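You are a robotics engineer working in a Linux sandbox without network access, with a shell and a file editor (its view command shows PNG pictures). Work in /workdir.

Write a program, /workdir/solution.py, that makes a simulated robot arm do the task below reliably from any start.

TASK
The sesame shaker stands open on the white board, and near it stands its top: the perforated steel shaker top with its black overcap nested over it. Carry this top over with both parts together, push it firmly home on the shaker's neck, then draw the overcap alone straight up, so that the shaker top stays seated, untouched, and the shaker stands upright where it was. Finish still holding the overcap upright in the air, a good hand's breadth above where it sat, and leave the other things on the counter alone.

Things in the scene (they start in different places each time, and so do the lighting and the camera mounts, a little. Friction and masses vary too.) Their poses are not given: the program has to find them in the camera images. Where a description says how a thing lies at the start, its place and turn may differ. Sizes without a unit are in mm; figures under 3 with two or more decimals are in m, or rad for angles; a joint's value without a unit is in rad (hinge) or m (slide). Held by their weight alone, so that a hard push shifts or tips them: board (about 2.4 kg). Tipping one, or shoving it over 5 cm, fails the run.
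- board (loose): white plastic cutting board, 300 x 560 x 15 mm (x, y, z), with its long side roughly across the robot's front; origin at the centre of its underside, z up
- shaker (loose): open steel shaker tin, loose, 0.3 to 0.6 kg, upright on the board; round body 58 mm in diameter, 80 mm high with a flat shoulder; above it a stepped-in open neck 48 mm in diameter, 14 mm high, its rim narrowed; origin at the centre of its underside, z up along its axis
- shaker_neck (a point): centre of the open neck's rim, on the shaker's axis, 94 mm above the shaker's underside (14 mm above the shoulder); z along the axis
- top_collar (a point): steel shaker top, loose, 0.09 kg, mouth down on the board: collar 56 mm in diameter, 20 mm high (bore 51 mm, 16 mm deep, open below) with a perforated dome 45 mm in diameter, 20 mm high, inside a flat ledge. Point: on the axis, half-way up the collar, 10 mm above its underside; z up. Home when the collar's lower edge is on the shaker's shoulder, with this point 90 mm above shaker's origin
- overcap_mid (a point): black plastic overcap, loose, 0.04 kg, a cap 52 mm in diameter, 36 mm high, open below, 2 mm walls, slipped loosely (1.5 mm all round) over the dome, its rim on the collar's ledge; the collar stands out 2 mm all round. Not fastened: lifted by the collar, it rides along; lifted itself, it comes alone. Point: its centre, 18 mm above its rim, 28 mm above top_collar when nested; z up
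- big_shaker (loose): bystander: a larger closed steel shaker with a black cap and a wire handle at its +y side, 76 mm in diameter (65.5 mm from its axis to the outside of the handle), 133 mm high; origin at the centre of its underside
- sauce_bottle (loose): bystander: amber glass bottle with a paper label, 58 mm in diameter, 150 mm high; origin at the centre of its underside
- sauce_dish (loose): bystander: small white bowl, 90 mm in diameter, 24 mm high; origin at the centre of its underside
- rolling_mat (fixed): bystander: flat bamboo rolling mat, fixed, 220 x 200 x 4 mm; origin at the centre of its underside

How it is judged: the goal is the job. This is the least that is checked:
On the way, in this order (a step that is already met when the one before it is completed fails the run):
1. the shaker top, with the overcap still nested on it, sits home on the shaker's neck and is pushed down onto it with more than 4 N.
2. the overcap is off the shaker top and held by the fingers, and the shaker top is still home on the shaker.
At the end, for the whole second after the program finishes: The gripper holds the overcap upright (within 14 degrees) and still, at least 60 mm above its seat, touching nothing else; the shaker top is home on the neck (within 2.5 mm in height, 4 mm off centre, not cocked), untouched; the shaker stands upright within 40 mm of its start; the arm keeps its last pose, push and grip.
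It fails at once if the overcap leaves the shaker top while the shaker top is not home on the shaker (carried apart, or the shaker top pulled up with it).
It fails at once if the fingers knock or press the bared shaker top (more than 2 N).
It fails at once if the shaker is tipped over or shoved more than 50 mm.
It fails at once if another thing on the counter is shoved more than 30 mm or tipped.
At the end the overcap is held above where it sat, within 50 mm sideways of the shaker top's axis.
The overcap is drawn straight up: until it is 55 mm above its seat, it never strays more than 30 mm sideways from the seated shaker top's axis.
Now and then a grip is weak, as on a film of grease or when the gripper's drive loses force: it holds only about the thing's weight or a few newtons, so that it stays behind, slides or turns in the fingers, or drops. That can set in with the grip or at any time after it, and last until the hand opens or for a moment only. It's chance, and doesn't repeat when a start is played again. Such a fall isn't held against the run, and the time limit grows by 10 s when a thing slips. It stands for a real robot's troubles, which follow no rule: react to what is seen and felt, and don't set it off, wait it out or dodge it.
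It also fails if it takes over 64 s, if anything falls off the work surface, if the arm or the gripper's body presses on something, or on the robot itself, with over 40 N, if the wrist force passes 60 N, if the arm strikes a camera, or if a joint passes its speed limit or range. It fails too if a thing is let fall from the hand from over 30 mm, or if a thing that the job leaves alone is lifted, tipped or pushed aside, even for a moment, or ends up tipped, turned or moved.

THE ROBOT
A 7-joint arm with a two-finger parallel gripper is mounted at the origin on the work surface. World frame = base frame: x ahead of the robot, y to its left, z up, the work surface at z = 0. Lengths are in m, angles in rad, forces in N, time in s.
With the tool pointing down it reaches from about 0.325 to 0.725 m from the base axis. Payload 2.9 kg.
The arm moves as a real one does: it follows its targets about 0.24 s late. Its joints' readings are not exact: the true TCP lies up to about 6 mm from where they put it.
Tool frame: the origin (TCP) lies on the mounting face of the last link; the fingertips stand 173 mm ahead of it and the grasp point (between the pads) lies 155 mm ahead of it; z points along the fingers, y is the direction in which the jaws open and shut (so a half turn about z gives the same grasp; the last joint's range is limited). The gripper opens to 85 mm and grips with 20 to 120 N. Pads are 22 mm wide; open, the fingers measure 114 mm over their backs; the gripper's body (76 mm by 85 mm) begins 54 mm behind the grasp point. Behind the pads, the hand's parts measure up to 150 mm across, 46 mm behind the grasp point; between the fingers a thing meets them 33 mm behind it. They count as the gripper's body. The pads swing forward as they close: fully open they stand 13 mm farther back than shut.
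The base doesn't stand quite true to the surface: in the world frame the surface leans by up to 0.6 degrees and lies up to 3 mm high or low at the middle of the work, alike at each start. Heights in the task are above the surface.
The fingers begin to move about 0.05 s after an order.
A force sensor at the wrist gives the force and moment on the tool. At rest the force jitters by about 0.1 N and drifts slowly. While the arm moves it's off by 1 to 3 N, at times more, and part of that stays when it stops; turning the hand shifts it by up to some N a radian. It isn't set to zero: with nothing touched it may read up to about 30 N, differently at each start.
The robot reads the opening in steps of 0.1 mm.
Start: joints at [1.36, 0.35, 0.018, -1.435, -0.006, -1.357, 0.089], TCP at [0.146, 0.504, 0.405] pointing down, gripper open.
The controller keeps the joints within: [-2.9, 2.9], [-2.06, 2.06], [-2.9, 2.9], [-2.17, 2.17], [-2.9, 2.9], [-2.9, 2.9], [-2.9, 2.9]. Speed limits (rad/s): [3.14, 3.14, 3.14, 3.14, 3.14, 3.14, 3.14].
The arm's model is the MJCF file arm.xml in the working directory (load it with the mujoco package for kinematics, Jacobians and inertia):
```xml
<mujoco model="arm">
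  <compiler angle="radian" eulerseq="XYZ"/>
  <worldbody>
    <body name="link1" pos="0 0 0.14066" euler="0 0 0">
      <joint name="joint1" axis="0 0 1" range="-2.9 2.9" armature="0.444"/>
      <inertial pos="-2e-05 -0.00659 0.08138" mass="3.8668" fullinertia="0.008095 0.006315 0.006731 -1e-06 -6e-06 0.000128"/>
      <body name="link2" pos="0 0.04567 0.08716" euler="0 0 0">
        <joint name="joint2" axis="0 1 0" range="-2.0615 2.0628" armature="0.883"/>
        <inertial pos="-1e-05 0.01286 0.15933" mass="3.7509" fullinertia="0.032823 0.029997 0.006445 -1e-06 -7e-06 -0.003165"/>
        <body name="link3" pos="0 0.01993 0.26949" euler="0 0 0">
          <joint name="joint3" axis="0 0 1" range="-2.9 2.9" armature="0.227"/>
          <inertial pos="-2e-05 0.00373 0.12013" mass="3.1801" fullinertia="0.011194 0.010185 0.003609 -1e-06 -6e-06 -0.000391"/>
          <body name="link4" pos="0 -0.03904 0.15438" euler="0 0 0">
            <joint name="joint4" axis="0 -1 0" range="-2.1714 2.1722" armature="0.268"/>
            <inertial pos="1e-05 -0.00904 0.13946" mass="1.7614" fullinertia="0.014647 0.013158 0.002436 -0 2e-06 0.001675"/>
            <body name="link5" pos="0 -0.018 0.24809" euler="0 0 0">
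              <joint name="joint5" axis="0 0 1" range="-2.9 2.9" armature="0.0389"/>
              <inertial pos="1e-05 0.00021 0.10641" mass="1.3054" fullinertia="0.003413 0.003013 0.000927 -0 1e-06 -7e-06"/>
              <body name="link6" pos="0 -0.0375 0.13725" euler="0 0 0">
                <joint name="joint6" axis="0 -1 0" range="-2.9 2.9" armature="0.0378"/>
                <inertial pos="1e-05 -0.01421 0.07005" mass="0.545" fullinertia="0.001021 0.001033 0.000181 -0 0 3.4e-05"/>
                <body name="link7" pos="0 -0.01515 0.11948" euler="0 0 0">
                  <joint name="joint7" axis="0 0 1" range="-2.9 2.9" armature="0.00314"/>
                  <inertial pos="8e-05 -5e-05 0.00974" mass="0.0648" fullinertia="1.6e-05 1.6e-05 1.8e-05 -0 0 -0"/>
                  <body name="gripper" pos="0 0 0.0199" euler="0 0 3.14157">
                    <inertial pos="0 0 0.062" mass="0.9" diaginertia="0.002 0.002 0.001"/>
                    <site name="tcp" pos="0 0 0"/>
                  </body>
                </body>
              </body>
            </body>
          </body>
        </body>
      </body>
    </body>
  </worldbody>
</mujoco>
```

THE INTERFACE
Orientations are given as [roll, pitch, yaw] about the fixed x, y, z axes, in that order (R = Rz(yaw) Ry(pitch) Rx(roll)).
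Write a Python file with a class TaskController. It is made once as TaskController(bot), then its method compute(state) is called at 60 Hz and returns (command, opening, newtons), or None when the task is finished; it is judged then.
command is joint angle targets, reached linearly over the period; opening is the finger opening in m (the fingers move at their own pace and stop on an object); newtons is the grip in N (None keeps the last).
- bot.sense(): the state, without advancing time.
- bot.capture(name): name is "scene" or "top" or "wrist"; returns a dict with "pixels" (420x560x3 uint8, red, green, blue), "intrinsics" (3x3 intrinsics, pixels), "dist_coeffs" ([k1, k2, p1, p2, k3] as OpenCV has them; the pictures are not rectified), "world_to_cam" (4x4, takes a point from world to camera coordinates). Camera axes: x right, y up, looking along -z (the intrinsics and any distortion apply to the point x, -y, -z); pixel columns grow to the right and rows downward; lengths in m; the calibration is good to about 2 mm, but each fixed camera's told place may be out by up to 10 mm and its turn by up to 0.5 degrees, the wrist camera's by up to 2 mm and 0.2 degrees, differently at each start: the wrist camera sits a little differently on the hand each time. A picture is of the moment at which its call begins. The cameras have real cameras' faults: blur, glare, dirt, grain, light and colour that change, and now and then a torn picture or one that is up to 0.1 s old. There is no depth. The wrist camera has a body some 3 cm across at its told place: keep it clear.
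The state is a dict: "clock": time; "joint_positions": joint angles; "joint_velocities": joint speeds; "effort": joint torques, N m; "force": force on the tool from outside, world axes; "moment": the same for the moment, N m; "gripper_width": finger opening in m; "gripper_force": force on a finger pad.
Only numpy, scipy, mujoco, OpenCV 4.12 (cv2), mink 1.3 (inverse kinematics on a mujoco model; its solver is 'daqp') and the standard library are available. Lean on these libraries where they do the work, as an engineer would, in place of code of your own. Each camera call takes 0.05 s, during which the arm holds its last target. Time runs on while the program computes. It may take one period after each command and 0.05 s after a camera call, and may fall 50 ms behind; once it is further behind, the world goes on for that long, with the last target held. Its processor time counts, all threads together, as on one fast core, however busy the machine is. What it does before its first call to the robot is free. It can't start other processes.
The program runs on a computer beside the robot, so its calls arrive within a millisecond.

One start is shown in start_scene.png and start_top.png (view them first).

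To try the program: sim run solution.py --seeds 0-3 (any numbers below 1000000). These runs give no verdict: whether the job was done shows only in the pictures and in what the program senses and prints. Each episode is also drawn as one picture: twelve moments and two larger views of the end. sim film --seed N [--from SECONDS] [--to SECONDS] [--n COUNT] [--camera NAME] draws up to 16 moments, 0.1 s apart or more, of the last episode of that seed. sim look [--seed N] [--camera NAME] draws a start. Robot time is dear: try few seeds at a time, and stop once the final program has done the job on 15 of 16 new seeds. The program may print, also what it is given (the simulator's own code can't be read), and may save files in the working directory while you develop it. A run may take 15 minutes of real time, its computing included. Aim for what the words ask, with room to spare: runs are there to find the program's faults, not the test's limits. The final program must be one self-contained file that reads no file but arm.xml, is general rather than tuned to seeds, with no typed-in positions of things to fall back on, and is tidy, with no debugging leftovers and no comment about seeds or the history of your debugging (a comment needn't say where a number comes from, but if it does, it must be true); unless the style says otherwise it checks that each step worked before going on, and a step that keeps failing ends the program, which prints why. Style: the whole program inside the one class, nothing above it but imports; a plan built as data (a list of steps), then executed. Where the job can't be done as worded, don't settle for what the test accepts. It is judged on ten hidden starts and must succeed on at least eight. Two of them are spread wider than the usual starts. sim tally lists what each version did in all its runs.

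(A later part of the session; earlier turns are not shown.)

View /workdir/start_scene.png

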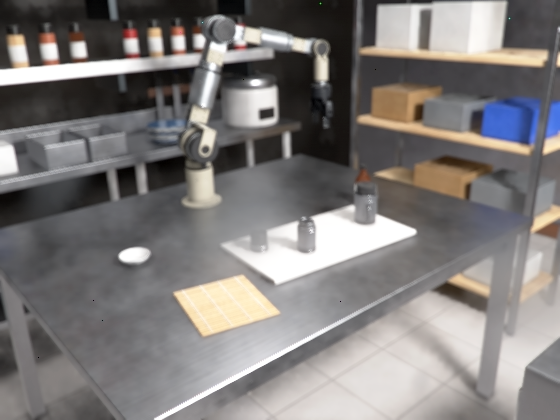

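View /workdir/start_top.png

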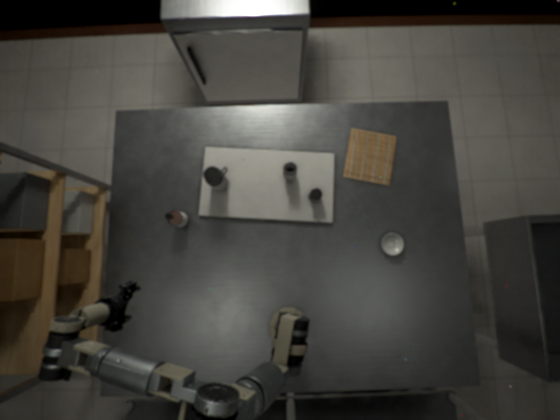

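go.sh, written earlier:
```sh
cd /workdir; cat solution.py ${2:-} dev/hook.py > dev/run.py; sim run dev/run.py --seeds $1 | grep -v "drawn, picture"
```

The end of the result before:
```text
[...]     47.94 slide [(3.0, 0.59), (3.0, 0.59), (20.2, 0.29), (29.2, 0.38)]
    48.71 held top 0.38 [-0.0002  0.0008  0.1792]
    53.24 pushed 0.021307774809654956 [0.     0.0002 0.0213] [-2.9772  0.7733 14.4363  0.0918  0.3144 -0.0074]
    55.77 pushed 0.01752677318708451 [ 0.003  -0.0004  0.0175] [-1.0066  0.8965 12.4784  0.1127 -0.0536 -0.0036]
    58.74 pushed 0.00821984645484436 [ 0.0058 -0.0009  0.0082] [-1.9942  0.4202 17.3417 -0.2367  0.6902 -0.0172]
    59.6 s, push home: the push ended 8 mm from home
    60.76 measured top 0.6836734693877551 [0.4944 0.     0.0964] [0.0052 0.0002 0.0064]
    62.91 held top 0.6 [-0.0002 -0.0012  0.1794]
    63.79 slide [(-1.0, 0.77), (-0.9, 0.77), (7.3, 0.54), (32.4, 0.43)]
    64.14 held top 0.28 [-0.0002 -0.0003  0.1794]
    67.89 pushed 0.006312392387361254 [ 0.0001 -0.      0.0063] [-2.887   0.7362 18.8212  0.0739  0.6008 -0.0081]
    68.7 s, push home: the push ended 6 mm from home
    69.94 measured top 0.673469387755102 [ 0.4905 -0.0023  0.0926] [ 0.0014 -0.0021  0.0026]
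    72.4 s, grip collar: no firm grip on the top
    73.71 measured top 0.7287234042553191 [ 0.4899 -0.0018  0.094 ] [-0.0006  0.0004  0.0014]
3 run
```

```bash
cd /workdir; python dev/t3.py f1b07f 16.9 22.4 6; python dev/t3.py 275707 24.8 27 4; f=$(ls -t data/r_* | head -1); echo $f; ls -t data | head -4
```

View /workdir/pics/film_20_22.png

```text
16.90 cmd 53.0 w 54.0 F 52.7 [452.2  53.  308.7] [10.  -2.2  0.4] [-0.05 -0.12  0.2 ]
17.00 cmd 53.0 w 54.0 F 52.7 [451.5  25.1 308.9] [11.1 -4.8  0.7] [-0.26 -0.12  0.21]
17.10 cmd 53.0 w 56.9 F 0.0 [451.3  11.  308.8] [10.2 -1.9  1.4] [-0.09 -0.12  0.21]
17.20 cmd 53.0 w 57.0 F 0.0 [451.    2.9 308.3] [ 9.7 -0.8  1.7] [ 0.04 -0.11  0.21]
17.30 cmd 85.0 w 53.2 F 0.0 [450.6   0.4 306.9] [ 9.8 -2.6  1.6] [-0.09 -0.11  0.21]
17.40 cmd 85.0 w 58.9 F 0.0 [450.7   2.3 305.8] [10.4 -2.6  0.7] [-0.08 -0.13  0.2 ]
17.50 cmd 85.0 w 73.0 F 0.0 [450.5   3.4 305.3] [ 9.7 -2.   1.3] [-0.03 -0.1   0.2 ]
17.60 cmd 85.0 w 84.7 F 0.0 [450.4   2.9 305. ] [10.1 -2.2  1.8] [-0.05 -0.11  0.21]
17.70 cmd 85.0 w 85.0 F 0.0 [450.5   1.8 304.2] [10.1 -1.9  1.2] [-0.05 -0.1   0.21]
17.80 cmd 85.0 w 85.0 F 0.0 [450.5   0.3 304.1] [10.  -1.6  1.5] [-0.05 -0.13  0.2 ]
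17.90 cmd 85.0 w 85.0 F 0.0 [449.5  -1.5 304.5] [ 9.9 -1.6 -0.4] [-0.03 -0.08  0.21]
18.00 cmd 85.0 w 85.0 F 0.0 [449.6  -1.7 311.9] [10.2 -1.7  1.3] [-0.04 -0.11  0.21]
18.10 cmd 85.0 w 85.0 F 0.0 [450.1  -2.  321.6] [ 9.9 -2.4  1.9] [-0.05 -0.12  0.21]
18.20 cmd 85.0 w 85.0 F 0.0 [450.2  -1.7 327.5] [ 9.6 -1.9  1.5] [-0.05 -0.11  0.21]
18.30 cmd 85.0 w 85.0 F 0.0 [450.1  -1.1 330.5] [10.2 -2.3  1.3] [-0.05 -0.11  0.2 ]
18.40 cmd 85.0 w 85.0 F 0.0 [450.1  -0.7 331.9] [ 9.8 -2.   1. ] [-0.04 -0.12  0.21]
18.50 cmd 85.0 w 85.0 F 0.0 [450.1  -0.4 332.5] [ 9.8 -2.2  1.3] [-0.04 -0.11  0.21]
18.60 cmd 85.0 w 85.0 F 0.0 [450.1  -0.2 332.9] [10.1 -1.9  1.1] [-0.05 -0.11  0.21]
18.70 cmd 85.0 w 85.0 F 0.0 [450.1  -0.2 333. ] [ 9.8 -2.2  1.1] [-0.05 -0.11  0.21]
18.90 cmd 85.0 w 85.0 F 0.0 [450.1  -0.1 333.2] [ 9.9 -2.   1.1] [-0.05 -0.11  0.21]
19.00 cmd 85.0 w 85.0 F 0.0 [450.1   0.1 333.2] [10.1 -2.1  1.3] [-0.05 -0.11  0.21]
19.10 cmd 85.0 w 85.0 F 0.0 [450.1   0.6 333.2] [ 9.9 -1.9  1.4] [-0.05 -0.11  0.22]
19.20 cmd 85.0 w 85.0 F 0.0 [450.2   0.8 333.2] [ 9.9 -2.   0.9] [-0.05 -0.09  0.21]
19.30 cmd 85.0 w 85.0 F 0.0 [451.5   1.1 331.3] [10.5 -2.2  1.9] [-0.04 -0.13  0.21]
19.40 cmd 85.0 w 85.0 F 0.0 [451.1   1.1 322.1] [ 8.9 -2.5  2.7] [-0.05 -0.1   0.21]
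19.50 cmd 85.0 w 85.0 F 0.0 [450.9   1.  310.3] [10.2 -2.   1.2] [-0.05 -0.1   0.21]
19.60 cmd 85.0 w 85.0 F 0.0 [450.7   1.  298.5] [11.1 -2.1  1.4] [-0.05 -0.11  0.21]
19.70 cmd 85.0 w 85.0 F 0.0 [450.5   1.  288.9] [10.  -2.   0.7] [-0.05 -0.11  0.21]
19.80 cmd 85.0 w 85.0 F 0.0 [450.4   1.  282.8] [10.2 -2.   1.4] [-0.05 -0.11  0.21]
19.90 cmd 85.0 w 85.0 F 0.0 [450.3   1.  279.7] [ 9.8 -2.   1.4] [-0.06 -0.11  0.2 ]
20.00 cmd 85.0 w 85.0 F 0.0 [450.3   1.  278.2] [10.  -1.9  1.1] [-0.05 -0.11  0.21]
20.10 cmd 85.0 w 85.0 F 0.0 [450.3   1.  277.6] [ 9.7 -2.   1.5] [-0.05 -0.11  0.21]
20.20 cmd 85.0 w 85.0 F 0.0 [450.2   1.  277.3] [ 9.9 -2.   1.3] [-0.06 -0.11  0.21]
20.30 cmd 53.0 w 85.0 F 0.0 [450.2   1.  277.1] [ 9.8 -1.9  1.4] [-0.05 -0.11  0.2 ]
20.40 cmd 53.0 w 79.5 F 0.0 [450.2   1.  277.1] [ 9.7 -1.8  1.4] [-0.05 -0.11  0.21]
20.50 cmd 53.0 w 65.8 F 0.0 [450.2   1.  277. ] [ 9.9 -1.9  1.3] [-0.05 -0.11  0.21]
20.60 cmd 53.0 w 54.1 F 49.9 [450.3   1.1 277.6] [10.6 -1.7 13.2] [-0.02 -0.06  0.21]
20.70 cmd 53.0 w 54.1 F 50.9 [450.3   1.  277.6] [ 9.9 -1.3 15.5] [ 0.13 -0.04  0.21]
20.80 cmd 53.0 w 54.1 F 50.7 [450.3   1.1 277.6] [10.1 -1.8 13.9] [-0.   -0.08  0.2 ]
21.00 cmd 53.0 w 54.1 F 50.8 [450.3   1.  277.6] [ 9.9 -1.7 13.9] [ 0.04 -0.09  0.2 ]
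21.10 cmd 53.0 w 54.1 F 50.8 [450.3   1.  277.6] [ 9.8 -1.7 14.1] [ 0.03 -0.06  0.21]
21.20 cmd 53.0 w 54.1 F 50.8 [450.3   1.  277.6] [ 9.1 -1.5 14.5] [0.05 0.05 0.22]
21.30 cmd 53.0 w 54.1 F 51.1 [450.3   1.  277.5] [ 7.4 -1.4 17.7] [0.09 0.43 0.2 ]
21.40 cmd 53.0 w 54.1 F 51.7 [450.4   1.1 277.4] [ 4.9 -1.5 24.4] [0.12 0.87 0.19]
21.50 cmd 53.0 w 54.1 F 52.1 [450.5   1.1 277.4] [ 3.9 -1.2 27.7] [0.09 1.06 0.2 ]
21.60 cmd 53.0 w 54.1 F 52.4 [450.6   1.1 277.4] [ 3.9 -1.1 31.1] [0.2  1.12 0.2 ]
21.70 cmd 53.0 w 54.1 F 52.4 [450.4   1.3 277.4] [ 4.4 -1.2 31.2] [0.25 1.03 0.2 ]
21.80 cmd 53.0 w 54.1 F 52.4 [450.3   1.6 277.4] [ 5.1 -1.6 31.1] [0.29 0.96 0.16]
21.90 cmd 53.0 w 54.1 F 52.5 [450.3   1.6 277.3] [ 5.  -1.2 31.9] [0.33 0.95 0.15]
22.00 cmd 53.0 w 54.1 F 52.5 [450.3   1.6 277.3] [ 5.1 -1.4 31.8] [0.35 0.95 0.15]
22.10 cmd 53.0 w 54.1 F 52.1 [450.2   1.6 277.4] [ 7.2 -1.5 27.6] [0.28 0.56 0.15]
22.20 cmd 53.0 w 54.1 F 51.8 [450.2   1.6 277.4] [ 9.  -1.8 24.9] [0.24 0.2  0.15]
22.30 cmd 85.0 w 54.1 F 51.7 [450.2   1.7 277.4] [ 9.7 -2.  23.8] [0.22 0.1  0.12]
22.40 cmd 85.0 w 64.7 F 0.0 [449.8   1.8 275.6] [10.4 -2.3  0.3] [-0.05 -0.12  0.21]
24.80 cmd 85.0 w 85.0 F 0.0 [536.8 142.4 290.9] [-3.8  3.2 -0.8] [-0.06 -0.11 -0.15]
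24.97 cmd 50.0 w 85.0 F 0.0 [536.9 142.3 291. ] [-3.6  3.3 -0.7] [-0.06 -0.11 -0.16]
25.03 cmd 50.0 w 79.5 F 0.0 [536.9 142.3 291. ] [-3.8  3.2 -0.6] [-0.07 -0.1  -0.16]
25.10 cmd 50.0 w 70.5 F 0.0 [536.9 142.3 291. ] [-3.7  3.1 -0.6] [-0.06 -0.1  -0.16]
25.17 cmd 50.0 w 61.0 F 0.0 [536.9 142.2 291. ] [-3.7  3.3 -0.7] [-0.06 -0.11 -0.16]
25.23 cmd 50.0 w 51.6 F 29.4 [536.9 142.2 291.1] [-4.1  3.9 10.6] [ 0.06 -0.04 -0.14]
25.30 cmd 50.0 w 51.4 F 36.6 [537.2 142.3 291.3] [-3.9  3.3  0.1] [-0.05 -0.13 -0.15]
25.37 cmd 50.0 w 51.4 F 36.5 [537.2 142.3 291.4] [-3.5  3.3 -0.9] [-0.05 -0.13 -0.16]
25.43 cmd 50.0 w 51.4 F 36.9 [537.2 142.3 291.4] [-3.8  3.  -0.7] [-0.07 -0.11 -0.16]
25.60 cmd 50.0 w 51.9 F 3.5 [537.2 142.3 291.4] [-3.7  3.1 -0.7] [-0.06 -0.11 -0.16]
25.67 cmd 50.0 w 51.9 F 3.2 [537.2 142.3 291.4] [-3.8  3.2 -0.6] [-0.06 -0.11 -0.15]
25.73 cmd 50.0 w 51.9 F 3.2 [537.2 142.3 291.4] [-3.9  3.2 -0.7] [-0.06 -0.1  -0.16]
25.80 cmd 50.0 w 51.9 F 3.2 [537.2 142.3 291.4] [-3.8  3.1 -0.6] [-0.07 -0.1  -0.16]
25.87 cmd 50.0 w 51.9 F 3.2 [537.  142.3 291.4] [-3.8  3.3 -0.5] [-0.05 -0.13 -0.16]
25.93 cmd 50.0 w 51.9 F 3.1 [536.8 142.2 291.5] [-3.9  3.4 -1.3] [-0.07 -0.09 -0.16]
26.00 cmd 50.0 w 51.9 F 3.0 [536.9 142.2 292.6] [-3.9  3.4 -0.5] [-0.07 -0.11 -0.16]
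26.07 cmd 50.0 w 51.9 F 2.9 [536.9 142.2 294.3] [-3.9  3.5 -0.6] [-0.06 -0.1  -0.15]
26.13 cmd 50.0 w 51.9 F 2.7 [536.9 142.2 296.6] [-3.6  3.  -0.4] [-0.07 -0.1  -0.15]
26.20 cmd 50.0 w 51.9 F 2.4 [536.9 142.2 299.6] [-4.3  3.1 -0.8] [-0.06 -0.09 -0.16]
26.27 cmd 50.0 w 51.9 F 2.6 [536.9 142.3 303.4] [-4.1  3.  -0.9] [-0.06 -0.1  -0.16]
26.33 cmd 50.0 w 51.9 F 3.1 [537.  142.3 307.8] [-4.4  3.2 -1. ] [-0.06 -0.1  -0.16]
26.40 cmd 50.0 w 51.9 F 3.2 [537.  142.3 313. ] [-3.7  3.3 -1.7] [-0.06 -0.1  -0.15]
26.47 cmd 50.0 w 51.8 F 3.2 [537.  142.4 318.7] [-3.2  2.8 -1. ] [-0.06 -0.1  -0.15]
26.53 cmd 85.0 w 50.2 F 0.0 [537.  142.4 325.1] [-3.1  3.6 -1.1] [-0.07 -0.1  -0.16]
26.60 cmd 85.0 w 51.4 F 0.0 [537.  142.4 331.8] [-3.5  3.8 -0.3] [-0.06 -0.1  -0.15]
26.67 cmd 85.0 w 60.6 F 0.0 [537.1 142.4 338.5] [-3.5  2.8 -0.5] [-0.06 -0.1  -0.16]
26.73 cmd 85.0 w 70.1 F 0.0 [537.1 142.4 343.4] [-4.1  2.9 -0.6] [-0.05 -0.1  -0.15]
26.80 cmd 85.0 w 79.1 F 0.0 [537.  142.3 346.4] [-3.7  2.8  0.1] [-0.07 -0.1  -0.16]
26.87 cmd 85.0 w 84.9 F 0.0 [536.9 142.4 348.1] [-4.1  3.7 -0.5] [-0.05 -0.1  -0.15]
26.93 cmd 85.0 w 85.0 F 0.0 [536.9 142.3 349.1] [-3.8  3.3 -0.3] [-0.07 -0.1  -0.15]
27.00 cmd 85.0 w 85.0 F 0.0 [536.9 142.3 349.6] [-3.8  3.3 -0.3] [-0.06 -0.09 -0.16]
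data/r_275707.pkl
r_275707.pkl
r_f1b07f.pkl
r_347e65.pkl
r_1aafd5.pkl
```

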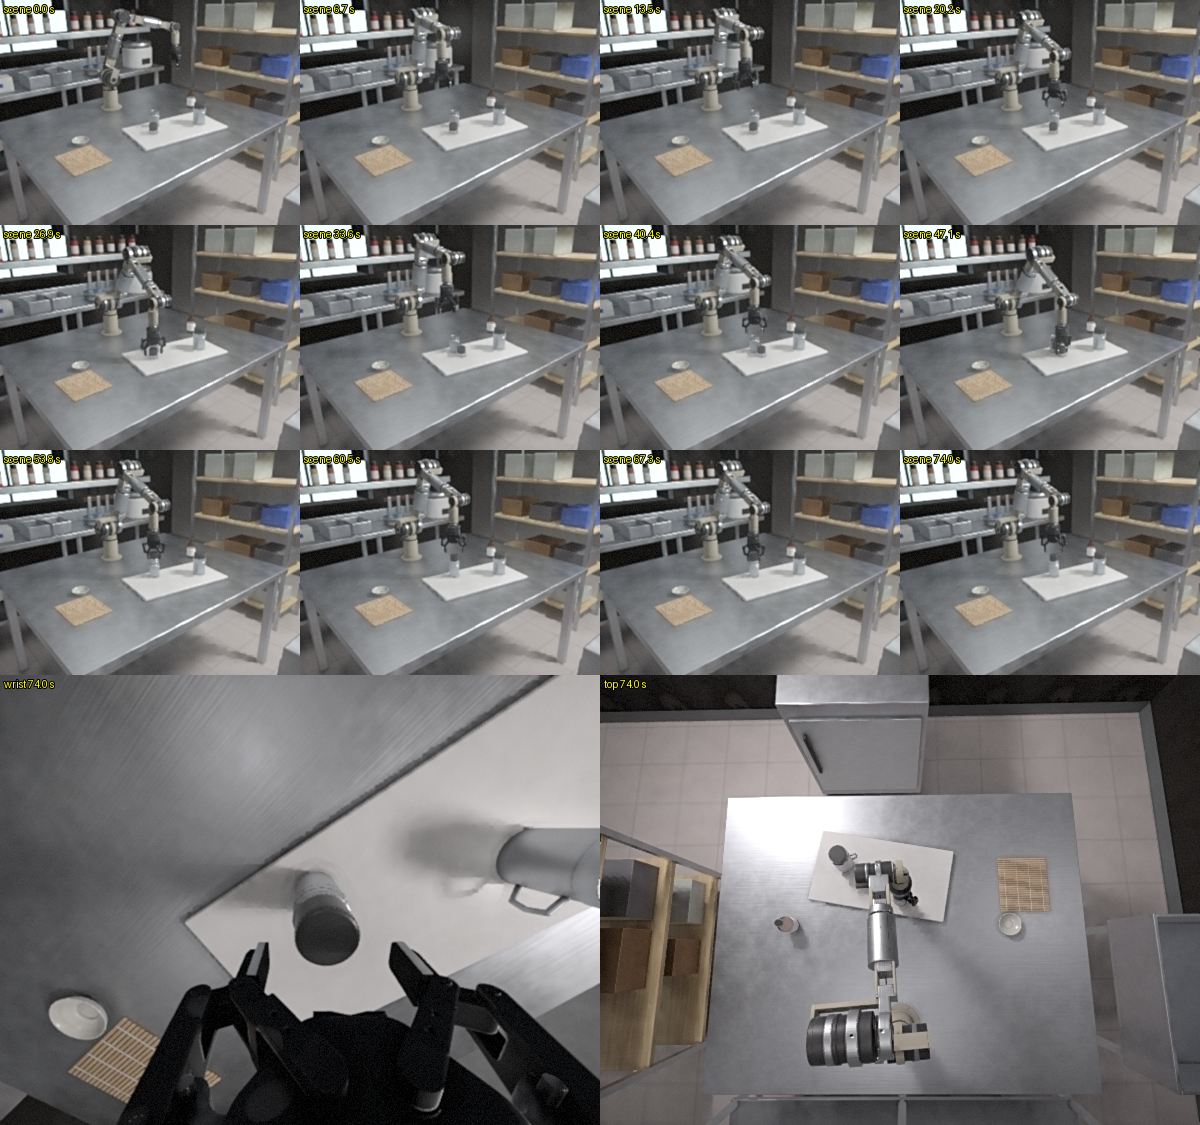

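```bash
cd /workdir; sed -i "s/        if r is None: s.save()/        if st['clock'] > getattr(s, 'STOP', 72): r = None\n        if r is None: s.save()/" dev/hook.py; printf '\n\nTaskController.STOP = 10.6\n' > dev/i2.py; bash dev/go.sh 22 dev/i2.py | tee o.txt; id=$(grep saved o.txt | awk '{print $2}'); cat > dev/t8.py <<'E'
from off import *
from scipy.spatial.transform import Rotation
sh,log=load(sys.argv[1]); it=iter(sh)
def nop(*a,**k): return iter(())
C.move=C.settle=C.rise=nop; C.pose=np.array([0,1.,.4,0]); old=b.capture
def cap(n):
    c=next(it); C.state=c['st']; return c
b.capture=cap; list(C.find_board()); list(C.survey()); b.capture=old
V=[view(c) for c in sh[4:6]]; p=C.places['shaker']
l=C.locate(V,'shaker',p); f=C.fit(V,'shaker',l[0]); g=C.fit(V,'shaker',p); print(p,l,f,g)
sheet([pic(V[0],[],box=(255,175,120,130),sc=5),pic(V[0],[('shaker',f[0])],box=(255,175,120,130),sc=5),pic(V[1],[('shaker',g[0])],box=(255,175,120,130),sc=5)],3)
E
python dev/t8.py $id
```

View /workdir/m.png

```text
seed 22: ran (11.91 s, 1.38 s of it while the program computed)
  peaks (forces smoothed over 0.04 s; joint_speed as a share of its limit): {'wrist_N': 2.37, 'joint_speed': 0.56}
  printed:
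    5.08 [[0.87, 0.36, 0.33, 0.28, 0.39], [0.69, 0.5, 0.31, 0.26, 0.25], [0.68, 0.29, 0.23, 0.37, 0.17]]
    5.08 {'top': array([ 0.5609, -0.065 ,  0.015 ]), 'shaker': array([ 0.4975, -0.0003,  0.015 ]), 'big shaker': array([0.64  , 0.2328, 0.009 ])} {'shaker': 2.249457719033878, 'top': -0.46533456526225275}
    9.81 measured shaker 0.3701923076923077 [ 0.4892 -0.0001  0.0108] [-0.0083  0.0001 -0.0042]
    9.8 s, measure shaker: the shaker is not where it was expected
    saved 3f7e32
1 run
[ 0.4975 -0.0003  0.015 ] (array([ 0.49  , -0.0003,  0.009 ]), 0.39275904059055866) (array([ 0.4892, -0.0001,  0.0108]), 0.3701923076923077) (array([ 0.4959, -0.0012,  0.0158]), 0.5754716981132075)
```

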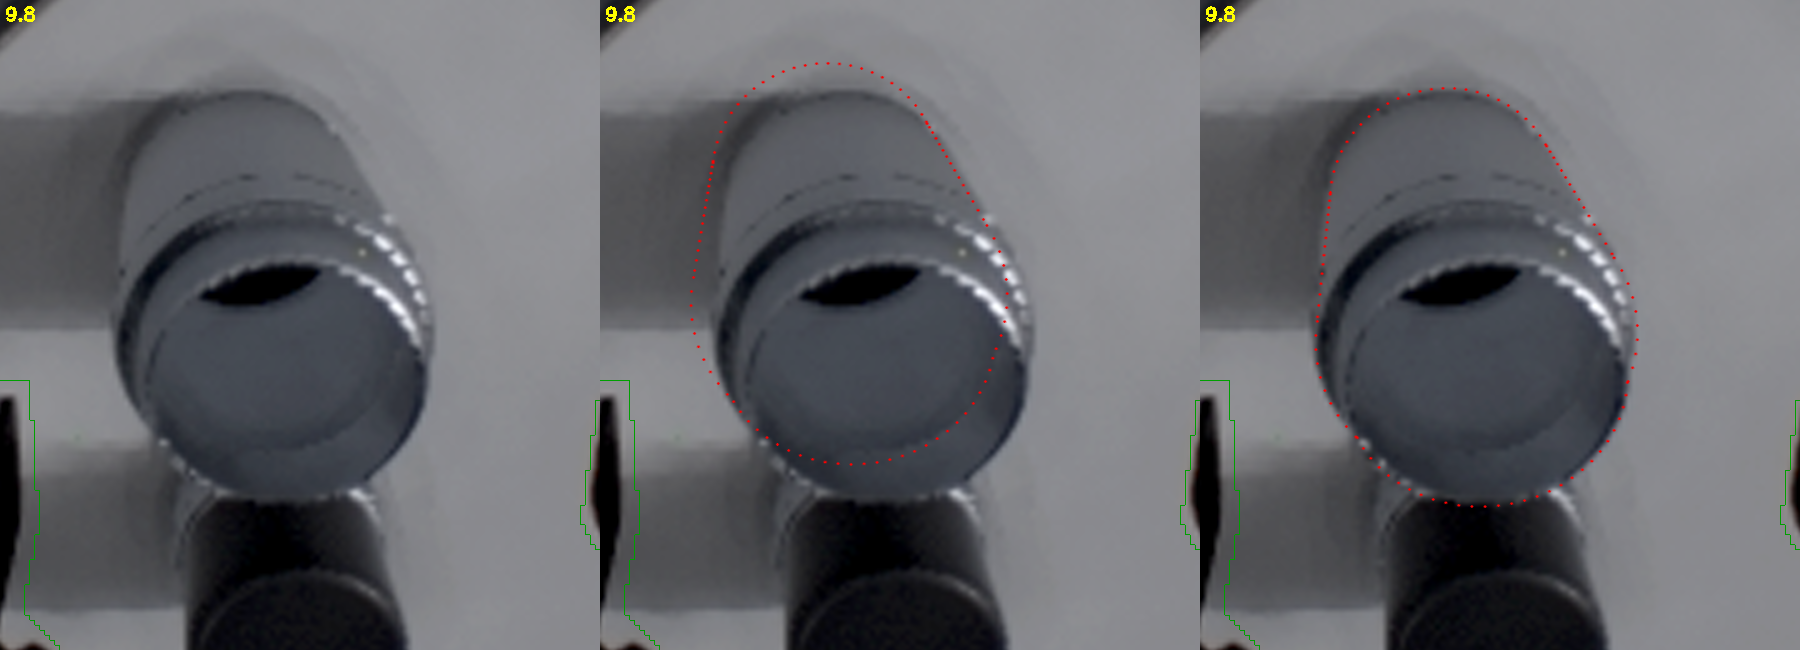

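```bash
cd /workdir; PYTHONPATH=dev python - <<'E'
from ed import edit
edit((('            found.append(self.locate(views','    def fit('),'''            place, _ = self.locate(views, name, place, 0.018, 0.0025, 0)
            found.append(self.locate(views, name, place, 0.0045, 0.0015, 2))
        return found

    def locate(self, views, name, place, reach, step, layers):
        """The thing's best place on a small grid around `place`, and its score."""
        around = np.arange(-reach, reach + step / 2, step)
        places = place + self.grid(around, around, 0.003 * np.arange(-layers, layers + 1))
        scores = self.score(views, name, places, "sharp")
        return places[scores.argmax()], scores.max()

'''),
(('        match = np.where(brightening','    def against_board'),'''        match = 2 * cosine * cosine - 1
        match = np.where(brightening, 0.5 * (match + brightening * cosine), match)
        return match * size * size / (size * size + 1) * self.sample(view["free"], pixels)

'''),
("is the sign that the edge must have outwards","is the sign that the edge should have outwards"),
(('    def measure(self','        self.note("measured"'),'''    def measure(self, name, height, overhead=False):
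        """Hover over a thing with the open hand and measure its place from close by;
        `overhead` adds a view with the camera nearly above it."""
        self.opening = self.OPEN
        place, yaw = self.places[name], self.yaws[name]
        spot = place + self.UP * (height + self.LOOK_HEIGHT)
        views = []
        if overhead or np.linalg.norm(spot[:2] - self.pose[:2]) > 0.015 or abs(yaw - self.pose[3]) > 0.05:
            above = np.r_[spot[:2], max(spot[2], self.TRAVEL_HEIGHT)]
            yield from self.rise(above[2])
            if overhead:
                yield from self.move(above - 0.07 * np.array([np.cos(yaw), np.sin(yaw), 0.0]), yaw)
                yield from self.settle(0.0004)
                views.append(self.look())
            yield from self.move(above, yaw)
        yield from self.move(spot, yaw)
        yield from self.settle()
        views += self.looks()
        self.places[name], support = self.fit(views, name, self.locate(views, name, place, 0.015, 0.00125, 2)[0])
'''),
('self.measure("shaker", self.SHOULDER + self.NECK)','self.measure("shaker", self.SHOULDER + self.NECK, overhead=True)'),
('''        if self.on_shaker():
            return
        yield from self.holding(self.move(start''','''        yield from self.holding(self.move(start'''),
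(('        pushed = abs(height)','    def release_collar'),'''        self.places["top"][:2] = (tcp + axes @ self.held)[:2]
        yield from self.ease_off()
        if abs(height) > (0.007 if self.faults["push home"] else 0.004):  # a fresh grip rules out a slide
            yield from self.release()
            raise self.Fault(f"the push ended {height * 1000:.0f} mm from home")

'''),
("        return np.linalg.norm(offset) < 0.005","        return np.linalg.norm(offset[:2]) < 0.006 and abs(offset[2]) < 0.007"),
(('        others = [(self.places[other]','        for axis, sign'),'''        low = name == "top"  # over the shaker, the hand is above the top and the camera above everything
        others = [(self.places["big shaker"], 0.055, True)] + [(self.places["shaker"], 0.03, False)] * low
'''),
("self.board_turn.apply(beside), 0.02))","self.board_turn.apply(beside), 0.02, low))"),
("for index, (centre, radius) in enumerate(others):","for centre, radius, tall in others:"),
('''            if name == "top" or index < 2:  # over the shaker, the camera passes above everything
''','''            if tall:
'''),
('''0.0) * (name == "shaker")''','''0.0) * (not low)'''),
)
E
cat > dev/t9.py <<'E'
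from off import *
def nop(*a,**k): return iter(())
C.move=C.settle=C.rise=nop; C.pose=np.array([0,1.,.4,0]); old=b.capture
C.note=lambda *a: print('   ',*a) if isinstance(a[0],list) else None
rng=np.random.default_rng(0)
for f in sorted(glob.glob('data/r_*')):
    if f[7:13] in('682aef','8e1a63'): continue
    sh,log=pickle.load(open(f,'rb')); it=iter(sh)
    def cap(n):
        c=next(it); C.state=c['st']; return c
    print(f); b.capture=cap; list(C.find_board()); list(C.survey()); b.capture=old
    if f[7:13]=='ce353a': print(C.places); continue
    for n,k in (('shaker',4),('top',6)):
        V=[view(c) for c in sh[k:k+2]]; p=C.places[n]
        if not V: continue
        R=[C.fit(V,n,C.locate(V,n,p+rng.uniform(-.005,.005,3),.015,.00125,2)[0]) for i in range(4)]
        print('   ',n,np.round((R[0][0]-p)*1e3,1),'spread',np.round(np.ptp([r[0] for r in R],axis=0)*1e3,1),np.round([r[1] for r in R],2),np.round(R[0][0]*1e3,1))
E
OMP_NUM_THREADS=1 python dev/t9.py
```

```text
data/r_1aafd5.pkl
    [[0.94, 0.42, 0.32, 0.27, 0.24], [0.56, 0.54, 0.31, 0.3, 0.28], [0.78, 0.32, 0.29, 0.23, 0.17]]
    shaker [ 2.5  0.6 10. ] spread [0.  0.  0.1] [0.88 0.89 0.88 0.88] [ 518.8 -266.3   22. ]
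    top [ 0.3 -4.8  5.4] spread [0. 0. 0.] [0.94 0.94 0.94 0.94] [622.4 109.3  17.4]
data/r_275707.pkl
    [[0.85, 0.52, 0.27, 0.3, 0.29], [0.78, 0.54, 0.31, 0.26, 0.27], [0.78, 0.28, 0.24, 0.2, 0.21]]
    shaker [-2.   1.8 -0.3] spread [0.  0.  0.1] [0.71 0.71 0.72 0.71] [539.3 141.1  14.7]
    top [-0.3 -0.   2.6] spread [0. 0. 0.] [0.79 0.78 0.79 0.79] [520.8  45.4  17.6]
data/r_2a7451.pkl
    [[0.87, 0.54, 0.44, 0.32, 0.28], [0.54, 0.62, 0.38, 0.29, 0.24], [0.84, 0.26, 0.3, 0.23, 0.2]]
    shaker [ 2.2 -3.3  1.4] spread [0. 0. 0.] [0.88 0.88 0.88 0.88] [515.5 -45.8  19.4]
    top [-5.3 -8.9 -9. ] spread [ 7.   8.  13.3] [0.44 0.78 0.78 0.78] [478.7 165.9   3. ]
data/r_347e65.pkl
    [[0.85, 0.42, 0.24, 0.3, 0.28], [0.76, 0.49, 0.41, 0.3, 0.33], [0.84, 0.36, 0.27, 0.22, 0.27]]
    shaker [ 3.3 -0.7  4.1] spread [0.  0.  0.2] [0.86 0.86 0.87 0.86] [442.  -16.3  19.1]
    top [ 4.  -4.9  2.6] spread [0. 0. 0.] [0.98 0.98 0.98 0.98] [ 485.9 -178.3   20.6]
data/r_3f7e32.pkl
    [[0.95, 0.46, 0.35, 0.32, 0.32], [0.83, 0.55, 0.3, 0.26, 0.25], [0.75, 0.32, 0.27, 0.24, 0.2]]
    shaker [-0.3 -1.7  0.9] spread [0.1 0.  0.1] [0.58 0.58 0.58 0.58] [495.9  -1.2  15.9]
data/r_3fee52.pkl
    [[0.95, 0.46, 0.33, 0.32, 0.23], [0.71, 0.47, 0.36, 0.28, 0.2], [0.66, 0.22, 0.26, 0.19, 0.24]]
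    shaker [-1.7 -0.1  3.7] spread [0.  0.  0.2] [0.75 0.77 0.79 0.76] [720.5 -14.   15.7]
    top [ 1.1  0.8 -2.6] spread [0. 0. 0.] [0.95 0.95 0.95 0.95] [657.3 241.2  15.4]
data/r_7ef1b5.pkl
    [[0.93, 0.41, 0.28, 0.27, 0.2], [0.7, 0.44, 0.31, 0.26, 0.21], [0.58, 0.28, 0.25, 0.21, 0.15]]
    shaker [-1.4 -1.6  1.3] spread [0. 0. 0.] [0.74 0.75 0.74 0.74] [650.2 181.9  13.3]
    top [ 0.3 -3.5  2.3] spread [0.1 0.  0.1] [0.84 0.83 0.85 0.84] [543.8 253.2  14.3]
data/r_ba9251.pkl
    [[0.82, 0.45, 0.26, 0.3, 0.27], [0.79, 0.52, 0.35, 0.25, 0.29], [0.81, 0.35, 0.31, 0.1, 0.15]]
    shaker [0.5 1.1 2.9] spread [0. 0. 0.] [0.69 0.69 0.69 0.69] [457.8 205.7  14.9]
    top [3.7 0.3 2.5] spread [0. 0. 0.] [0.98 0.98 0.98 0.98] [520.1 -51.8  17.5]
data/r_ce353a.pkl
    [[0.95, 0.37, 0.32, 0.26, 0.27], [0.61, 0.37, 0.52, 0.36, 0.22], [0.86, 0.33, 0.27, 0.36, 0.33]]
{'top': array([0.6218, 0.1132, 0.012 ]), 'shaker': array([ 0.5151, -0.268 ,  0.012 ]), 'big shaker': array([ 0.6343, -0.1175,  0.015 ])}
data/r_dc48f0.pkl
    [[0.92, 0.39, 0.26, 0.3, 0.2], [0.7, 0.43, 0.28, 0.25, 0.21], [0.58, 0.26, 0.25, 0.21, 0.16]]
    shaker [0.3 0.6 2.2] spread [0. 0. 0.] [0.81 0.81 0.81 0.81] [651.3 183.2  14.2]
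    top [ 1.9  1.1 -0.9] spread [0. 0. 0.] [0.98 0.98 0.98 0.98] [545.7 256.6  14.1]
data/r_f1b07f.pkl
    [[0.87, 0.5, 0.35, 0.27, 0.26], [0.73, 0.45, 0.36, 0.26, 0.26], [0.64, 0.3, 0.25, 0.27, 0.21]]
    shaker [-0.5 -1.  -0.8] spread [0.  0.  0.1] [0.73 0.75 0.74 0.74] [450.1  -0.2  17.2]
    top [2.  0.9 0.8] spread [0. 0. 0.] [0.95 0.95 0.95 0.95] [444.9 213.4  15.8]
```

```bash
cd /workdir; PYTHONPATH=dev python - <<'E'
from ed import edit
edit(("0.015, 0.00125, 2)","0.015, 0.00125, 3)"),
("            self.places[name] = place\n","            self.places[name] = np.r_[place[:2], self.BOARD_TOP]\n"),
("SEEN = 0.45","SEEN = 0.5"))
E
sed -i 's/rng.uniform(-.005,.005,3),.015,.00125,2/rng.uniform(-1,1,3)*[.006,.006,.003],.015,.00125,3/; s/range(4)/range(6)/' dev/t9.py; OMP_NUM_THREADS=1 python dev/t9.py | grep spread
sed 's/__EVENTS__/[("carry top",1.55,.2),("draw overcap",1.35,.2)]/' dev/inj.py > dev/i1.py; bash dev/go.sh 22-24 dev/i1.py
```

```text
    shaker [2.5 0.6 7. ] spread [0.  0.  0.1] [0.88 0.89 0.89 0.88 0.88 0.9 ] [ 518.8 -266.3   22. ]
    top [ 0.3 -4.9  2.4] spread [0.  0.  0.1] [0.94 0.94 0.94 0.94 0.94 0.94] [622.4 109.2  17.4]
    shaker [-2.   1.8 -0.3] spread [0.  0.  0.2] [0.71 0.71 0.71 0.71 0.71 0.71] [539.3 141.1  14.7]
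    top [-0.3 -0.   2.6] spread [0.  0.  0.1] [0.79 0.79 0.79 0.79 0.79 0.79] [520.8  45.4  17.6]
    shaker [ 2.2 -3.3  4.4] spread [0.  0.  0.1] [0.88 0.88 0.88 0.88 0.88 0.88] [515.5 -45.8  19.4]
    top [ 1.7 -0.9  1.3] spread [0. 0. 0.] [0.78 0.78 0.78 0.78 0.77 0.78] [485.7 173.9  16.3]
    shaker [ 3.3 -0.6  4.3] spread [0.  0.  0.2] [0.86 0.86 0.87 0.86 0.86 0.86] [441.9 -16.3  19.3]
    top [ 4.  -4.9  5.6] spread [0. 0. 0.] [0.98 0.98 0.98 0.98 0.98 0.98] [ 485.9 -178.3   20.6]
    shaker [-0.3 -1.7  0.9] spread [0.1 0.  0.1] [0.58 0.58 0.58 0.58 0.58 0.58] [495.9  -1.2  15.9]
    shaker [-1.7 -0.1  0.7] spread [0.1 0.1 0.2] [0.75 0.78 0.77 0.77 0.75 0.79] [720.5 -13.9  15.7]
    top [1.1 0.8 0.4] spread [0. 0. 0.] [0.95 0.95 0.95 0.95 0.95 0.95] [657.4 241.2  15.4]
    shaker [-1.4 -1.7 -1.7] spread [0.  0.  0.1] [0.74 0.73 0.75 0.74 0.75 0.74] [650.1 181.9  13.3]
    top [ 0.3 -3.5 -0.7] spread [0.  0.  0.1] [0.85 0.84 0.84 0.85 0.84 0.85] [543.8 253.2  14.3]
    shaker [ 0.5  1.1 -0.2] spread [0.  0.1 0.1] [0.69 0.69 0.69 0.69 0.69 0.69] [457.8 205.7  14.8]
    top [3.7 0.3 2.5] spread [0. 0. 0.] [0.98 0.98 0.98 0.98 0.98 0.98] [520.1 -51.8  17.5]
    shaker [ 0.3  0.6 -0.8] spread [0. 0. 0.] [0.81 0.81 0.81 0.81 0.81 0.81] [651.3 183.2  14.2]
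    top [ 1.9  1.1 -0.9] spread [0. 0. 0.] [0.98 0.98 0.98 0.98 0.98 0.98] [545.7 256.7  14.1]
    shaker [-0.4 -0.9  2.2] spread [0.  0.1 0.2] [0.74 0.73 0.74 0.75 0.73 0.75] [450.1  -0.2  17.2]
    top [2.  0.9 0.9] spread [0. 0. 0.] [0.95 0.95 0.95 0.95 0.95 0.95] [444.9 213.4  15.9]
seed 22: stopped at 42.01 s: the arm or the gripper's body pressed on something with over 40 N (gripper body on overcap_c16) (42.01 s, 3.34 s of it while the program computed)
  peaks (forces smoothed over 0.04 s; joint_speed as a share of its limit): {'wrist_N': 48.29, 'joint_speed': 0.72}
  printed:
    4.95 [[0.95, 0.47, 0.35, 0.3, 0.26], [0.83, 0.53, 0.32, 0.26, 0.25], [0.75, 0.32, 0.28, 0.32, 0.2]]
    4.95 {'top': array([ 0.5615, -0.0659,  0.015 ]), 'shaker': array([0.4968, 0.0005, 0.015 ]), 'big shaker': array([0.6394, 0.2331, 0.015 ])} {'shaker': -0.898962187363759, 'top': -0.9168312495490833}
    9.53 measured shaker 0.7355072463768116 [ 0.4967 -0.0008  0.0161] [-0.0001 -0.0013  0.0011]
    12.44 measured top 0.4427083333333333 [ 0.5548 -0.0595  0.0044] [-0.0067  0.0064 -0.0106]
    12.4 s, measure top: the top is not where it was expected
    17.07 [[0.95, 0.47, 0.34, 0.42, 0.29], [0.81, 0.54, 0.31, 0.25, 0.25], [0.75, 0.32, 0.29, 0.19, 0.3]]
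    17.07 {'top': array([ 0.5605, -0.0674,  0.015 ]), 'shaker': array([0.4968, 0.0005, 0.015 ]), 'big shaker': array([0.6409, 0.2331, 0.015 ])} {'shaker': 2.2510378126362407, 'top': 2.230323399828943}
    22.62 measured shaker 0.6739130434782609 [ 0.4957 -0.0011  0.0161] [-0.001  -0.0016  0.0011]
    25.51 measured top 0.4897959183673469 [ 0.5687 -0.0718  0.0059] [ 0.0082 -0.0044 -0.0091]
    25.5 s, measure top: the top is not where it was expected
    31.57 [[0.95, 0.46, 0.34, 0.3, 0.24], [0.81, 0.52, 0.32, 0.25, 0.25], [0.75, 0.32, 0.28, 0.28, 0.19]]
    31.57 {'top': array([ 0.562 , -0.0669,  0.015 ]), 'shaker': array([ 0.4968, -0.0005,  0.015 ]), 'big shaker': array([0.6409, 0.2336, 0.015 ])} {'shaker': -0.9009751824210258, 'top': -0.9184830762107465}
    36.77 measured shaker 0.7536231884057971 [ 0.4967 -0.0006  0.0152] [-0.0001 -0.0001  0.0002]
    39.79 measured top 0.5208333333333334 [ 0.5539 -0.0582  0.0024] [-0.0081  0.0087 -0.0126]
seed 23: ran (58.18 s, 3.02 s of it while the program computed)
  peaks (forces smoothed over 0.04 s; joint_speed as a share of its limit): {'wrist_N': 15.24, 'joint_speed': 0.35}
  printed:
    5.88 [[0.86, 0.52, 0.27, 0.26, 0.33], [0.76, 0.46, 0.28, 0.26, 0.28], [0.75, 0.35, 0.25, 0.25, 0.25]]
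    5.88 {'top': array([ 0.5601, -0.0803,  0.015 ]), 'shaker': array([0.5217, 0.2521, 0.015 ]), 'big shaker': array([0.4901, 0.094 , 0.015 ])} {'shaker': 0.25023258648898195, 'top': 0.2575272956304507}
    11.08 measured shaker 0.8731884057971014 [0.521  0.2518 0.0168] [-0.0007 -0.0003  0.0018]
    14.62 measured top 1.0 [ 0.5615 -0.0813  0.0196] [ 0.0014 -0.0009  0.0046]
    16.79 held top 1.0 [-0.0002 -0.0003  0.1796]
    17.68 slide [(0.2, 0.61), (0.5, 0.67), (16.9, 0.23), (27.2, 0.39)]
    18.74 held top 1.0 [-0.0002 -0.0003  0.1796]
    19.23 INJECT ('carry top', 1.55, 0.2) [ 0.5614 -0.0746  0.3465]
    19.9 s, carry top: it slipped out of the fingers
    23.73 [[0.83, 0.52, 0.27, 0.32, 0.28], [0.77, 0.47, 0.27, 0.25, 0.21], [0.76, 0.29, 0.25, 0.2, 0.22]]
    23.73 {'top': array([ 0.5549, -0.0502,  0.015 ]), 'shaker': array([0.5205, 0.2514, 0.015 ]), 'big shaker': array([0.4904, 0.0935, 0.015 ])} {'shaker': 0.2499694178908199, 'top': -0.09028156917423083}
    28.86 measured shaker 0.8768115942028986 [0.521  0.2517 0.0166] [0.0004 0.0003 0.0016]
    32.28 measured top 0.7872340425531915 [ 0.5582 -0.0498  0.0195] [0.0032 0.0004 0.0045]
    34.59 held top 0.7 [-0.0002 -0.0002  0.1796]
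    35.48 slide [(0.0, 0.47), (0.0, 0.45), (16.6, 0.25), (25.8, 0.45)]
    36.54 held top 0.81 [-0.0002 -0.0001  0.1796]
    42.42 pushed 0.0005598653768644213 [-0.0001  0.0003  0.0006] [-2.9517 -0.9715 15.7348 -0.0512  0.5957 -0.0058]
    44.29 seated 0.7239583333333334 [-0.0009  0.001  -0.0009] [-0.0009  0.0013  0.0796]
    44.94 held overcap 0.69 [-0.0006 -0.0012  0.1783]
    46.29 INJECT ('draw overcap', 1.35, 0.2) [0.5212 0.2522 0.3607]
    46.9 s, draw overcap: it slipped out of the fingers
    48.24 measured overcap 0.7093023255813954 [0.5205 0.2538 0.1182] [-0.0004  0.0018  0.0011]
    50.7 s, grip overcap: no firm grip on the overcap
    51.94 measured overcap 0.7325581395348837 [0.5205 0.2526 0.1166] [-0.0005  0.0005 -0.0005]
    53.99 held overcap 0.72 [-0.0004  0.0001  0.1787]
    56.67 slide [(-0.0, 0.9), (-0.1, 0.88), (12.6, 0.28), (19.3, 0.22)]
    56.83 result 0.8773584905660378 [0.0002 0.0006 0.0041]
    Done: the top is home and the overcap is held above it.
    saved 9adb78
seed 24: stopped at 50.83 s: the force at the wrist passed 60 N (50.83 s, 3.06 s of it while the program computed)
  peaks (forces smoothed over 0.04 s; joint_speed as a share of its limit): {'wrist_N': 60.02, 'joint_speed': 0.59}
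  printed:
    5.03 [[0.83, 0.49, 0.33, 0.29, 0.27], [0.83, 0.5, 0.37, 0.24, 0.2], [0.79, 0.32, 0.2, 0.23, 0.17]]
    5.03 {'top': array([ 0.4949, -0.0662,  0.015 ]), 'shaker': array([ 0.4007, -0.2311,  0.015 ]), 'big shaker': array([0.4897, 0.0599, 0.015 ])} {'shaker': -0.5732605977110699, 'top': -1.0329151794112885}
    9.46 measured shaker 0.8297101449275363 [ 0.4021 -0.2324  0.0168] [ 0.0014 -0.0013  0.0018]
    12.67 measured top 0.8829787234042553 [ 0.498  -0.0689  0.0165] [ 0.0031 -0.0027  0.0015]
    14.85 held top 0.42 [-0.0002 -0.0029  0.1796]
    15.73 slide [(0.3, 0.72), (0.4, 0.77), (16.2, 0.13), (26.6, 0.32)]
    16.55 held top 0.55 [-0.0002 -0.0014  0.1796]
    17.28 INJECT ('carry top', 1.55, 0.2) [ 0.4582 -0.142   0.3091]
    18.2 s, carry top: the top fell over the shaker
    19.23 measured top 0.22826086956521738 [ 0.4212 -0.2217  0.0916] [ 0.0191  0.0107 -0.0052]
    19.2 s, measure top: the top is not where it was expected
    23.33 [[0.6, 0.49, 0.3, 0.31, 0.24], [0.61, 0.42, 0.34, 0.37, 0.24], [0.82, 0.34, 0.27, 0.29, 0.16]]
    23.33 {'top': array([ 0.4309, -0.2988,  0.015 ]), 'shaker': array([ 0.375 , -0.2647,  0.015 ]), 'big shaker': array([0.4882, 0.0614, 0.015 ])} {'shaker': -3.014696943986449, 'top': -0.606183360475238}
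    29.84 measured shaker 0.4035714285714286 [ 0.3658 -0.273   0.0249] [-0.0091 -0.0083  0.0099]
    29.8 s, measure shaker: the shaker is not where it was expected
    36.67 [[0.6, 0.54, 0.3, 0.3, 0.3], [0.58, 0.41, 0.33, 0.4, 0.24], [0.82, 0.33, 0.26, 0.23, 0.17]]
    36.67 {'top': array([ 0.4322, -0.296 ,  0.015 ]), 'shaker': array([ 0.3754, -0.2646,  0.015 ]), 'big shaker': array([0.4896, 0.0617, 0.015 ])} {'shaker': -3.0140178443711303, 'top': -0.5505645405089918}
    43.23 measured shaker 0.6029411764705882 [ 0.3703 -0.2699  0.0174] [-0.0051 -0.0052  0.0024]
    47.91 measured top 0.6063829787234043 [ 0.4335 -0.3012  0.0018] [ 0.0013 -0.0052 -0.0132]
3 run
```

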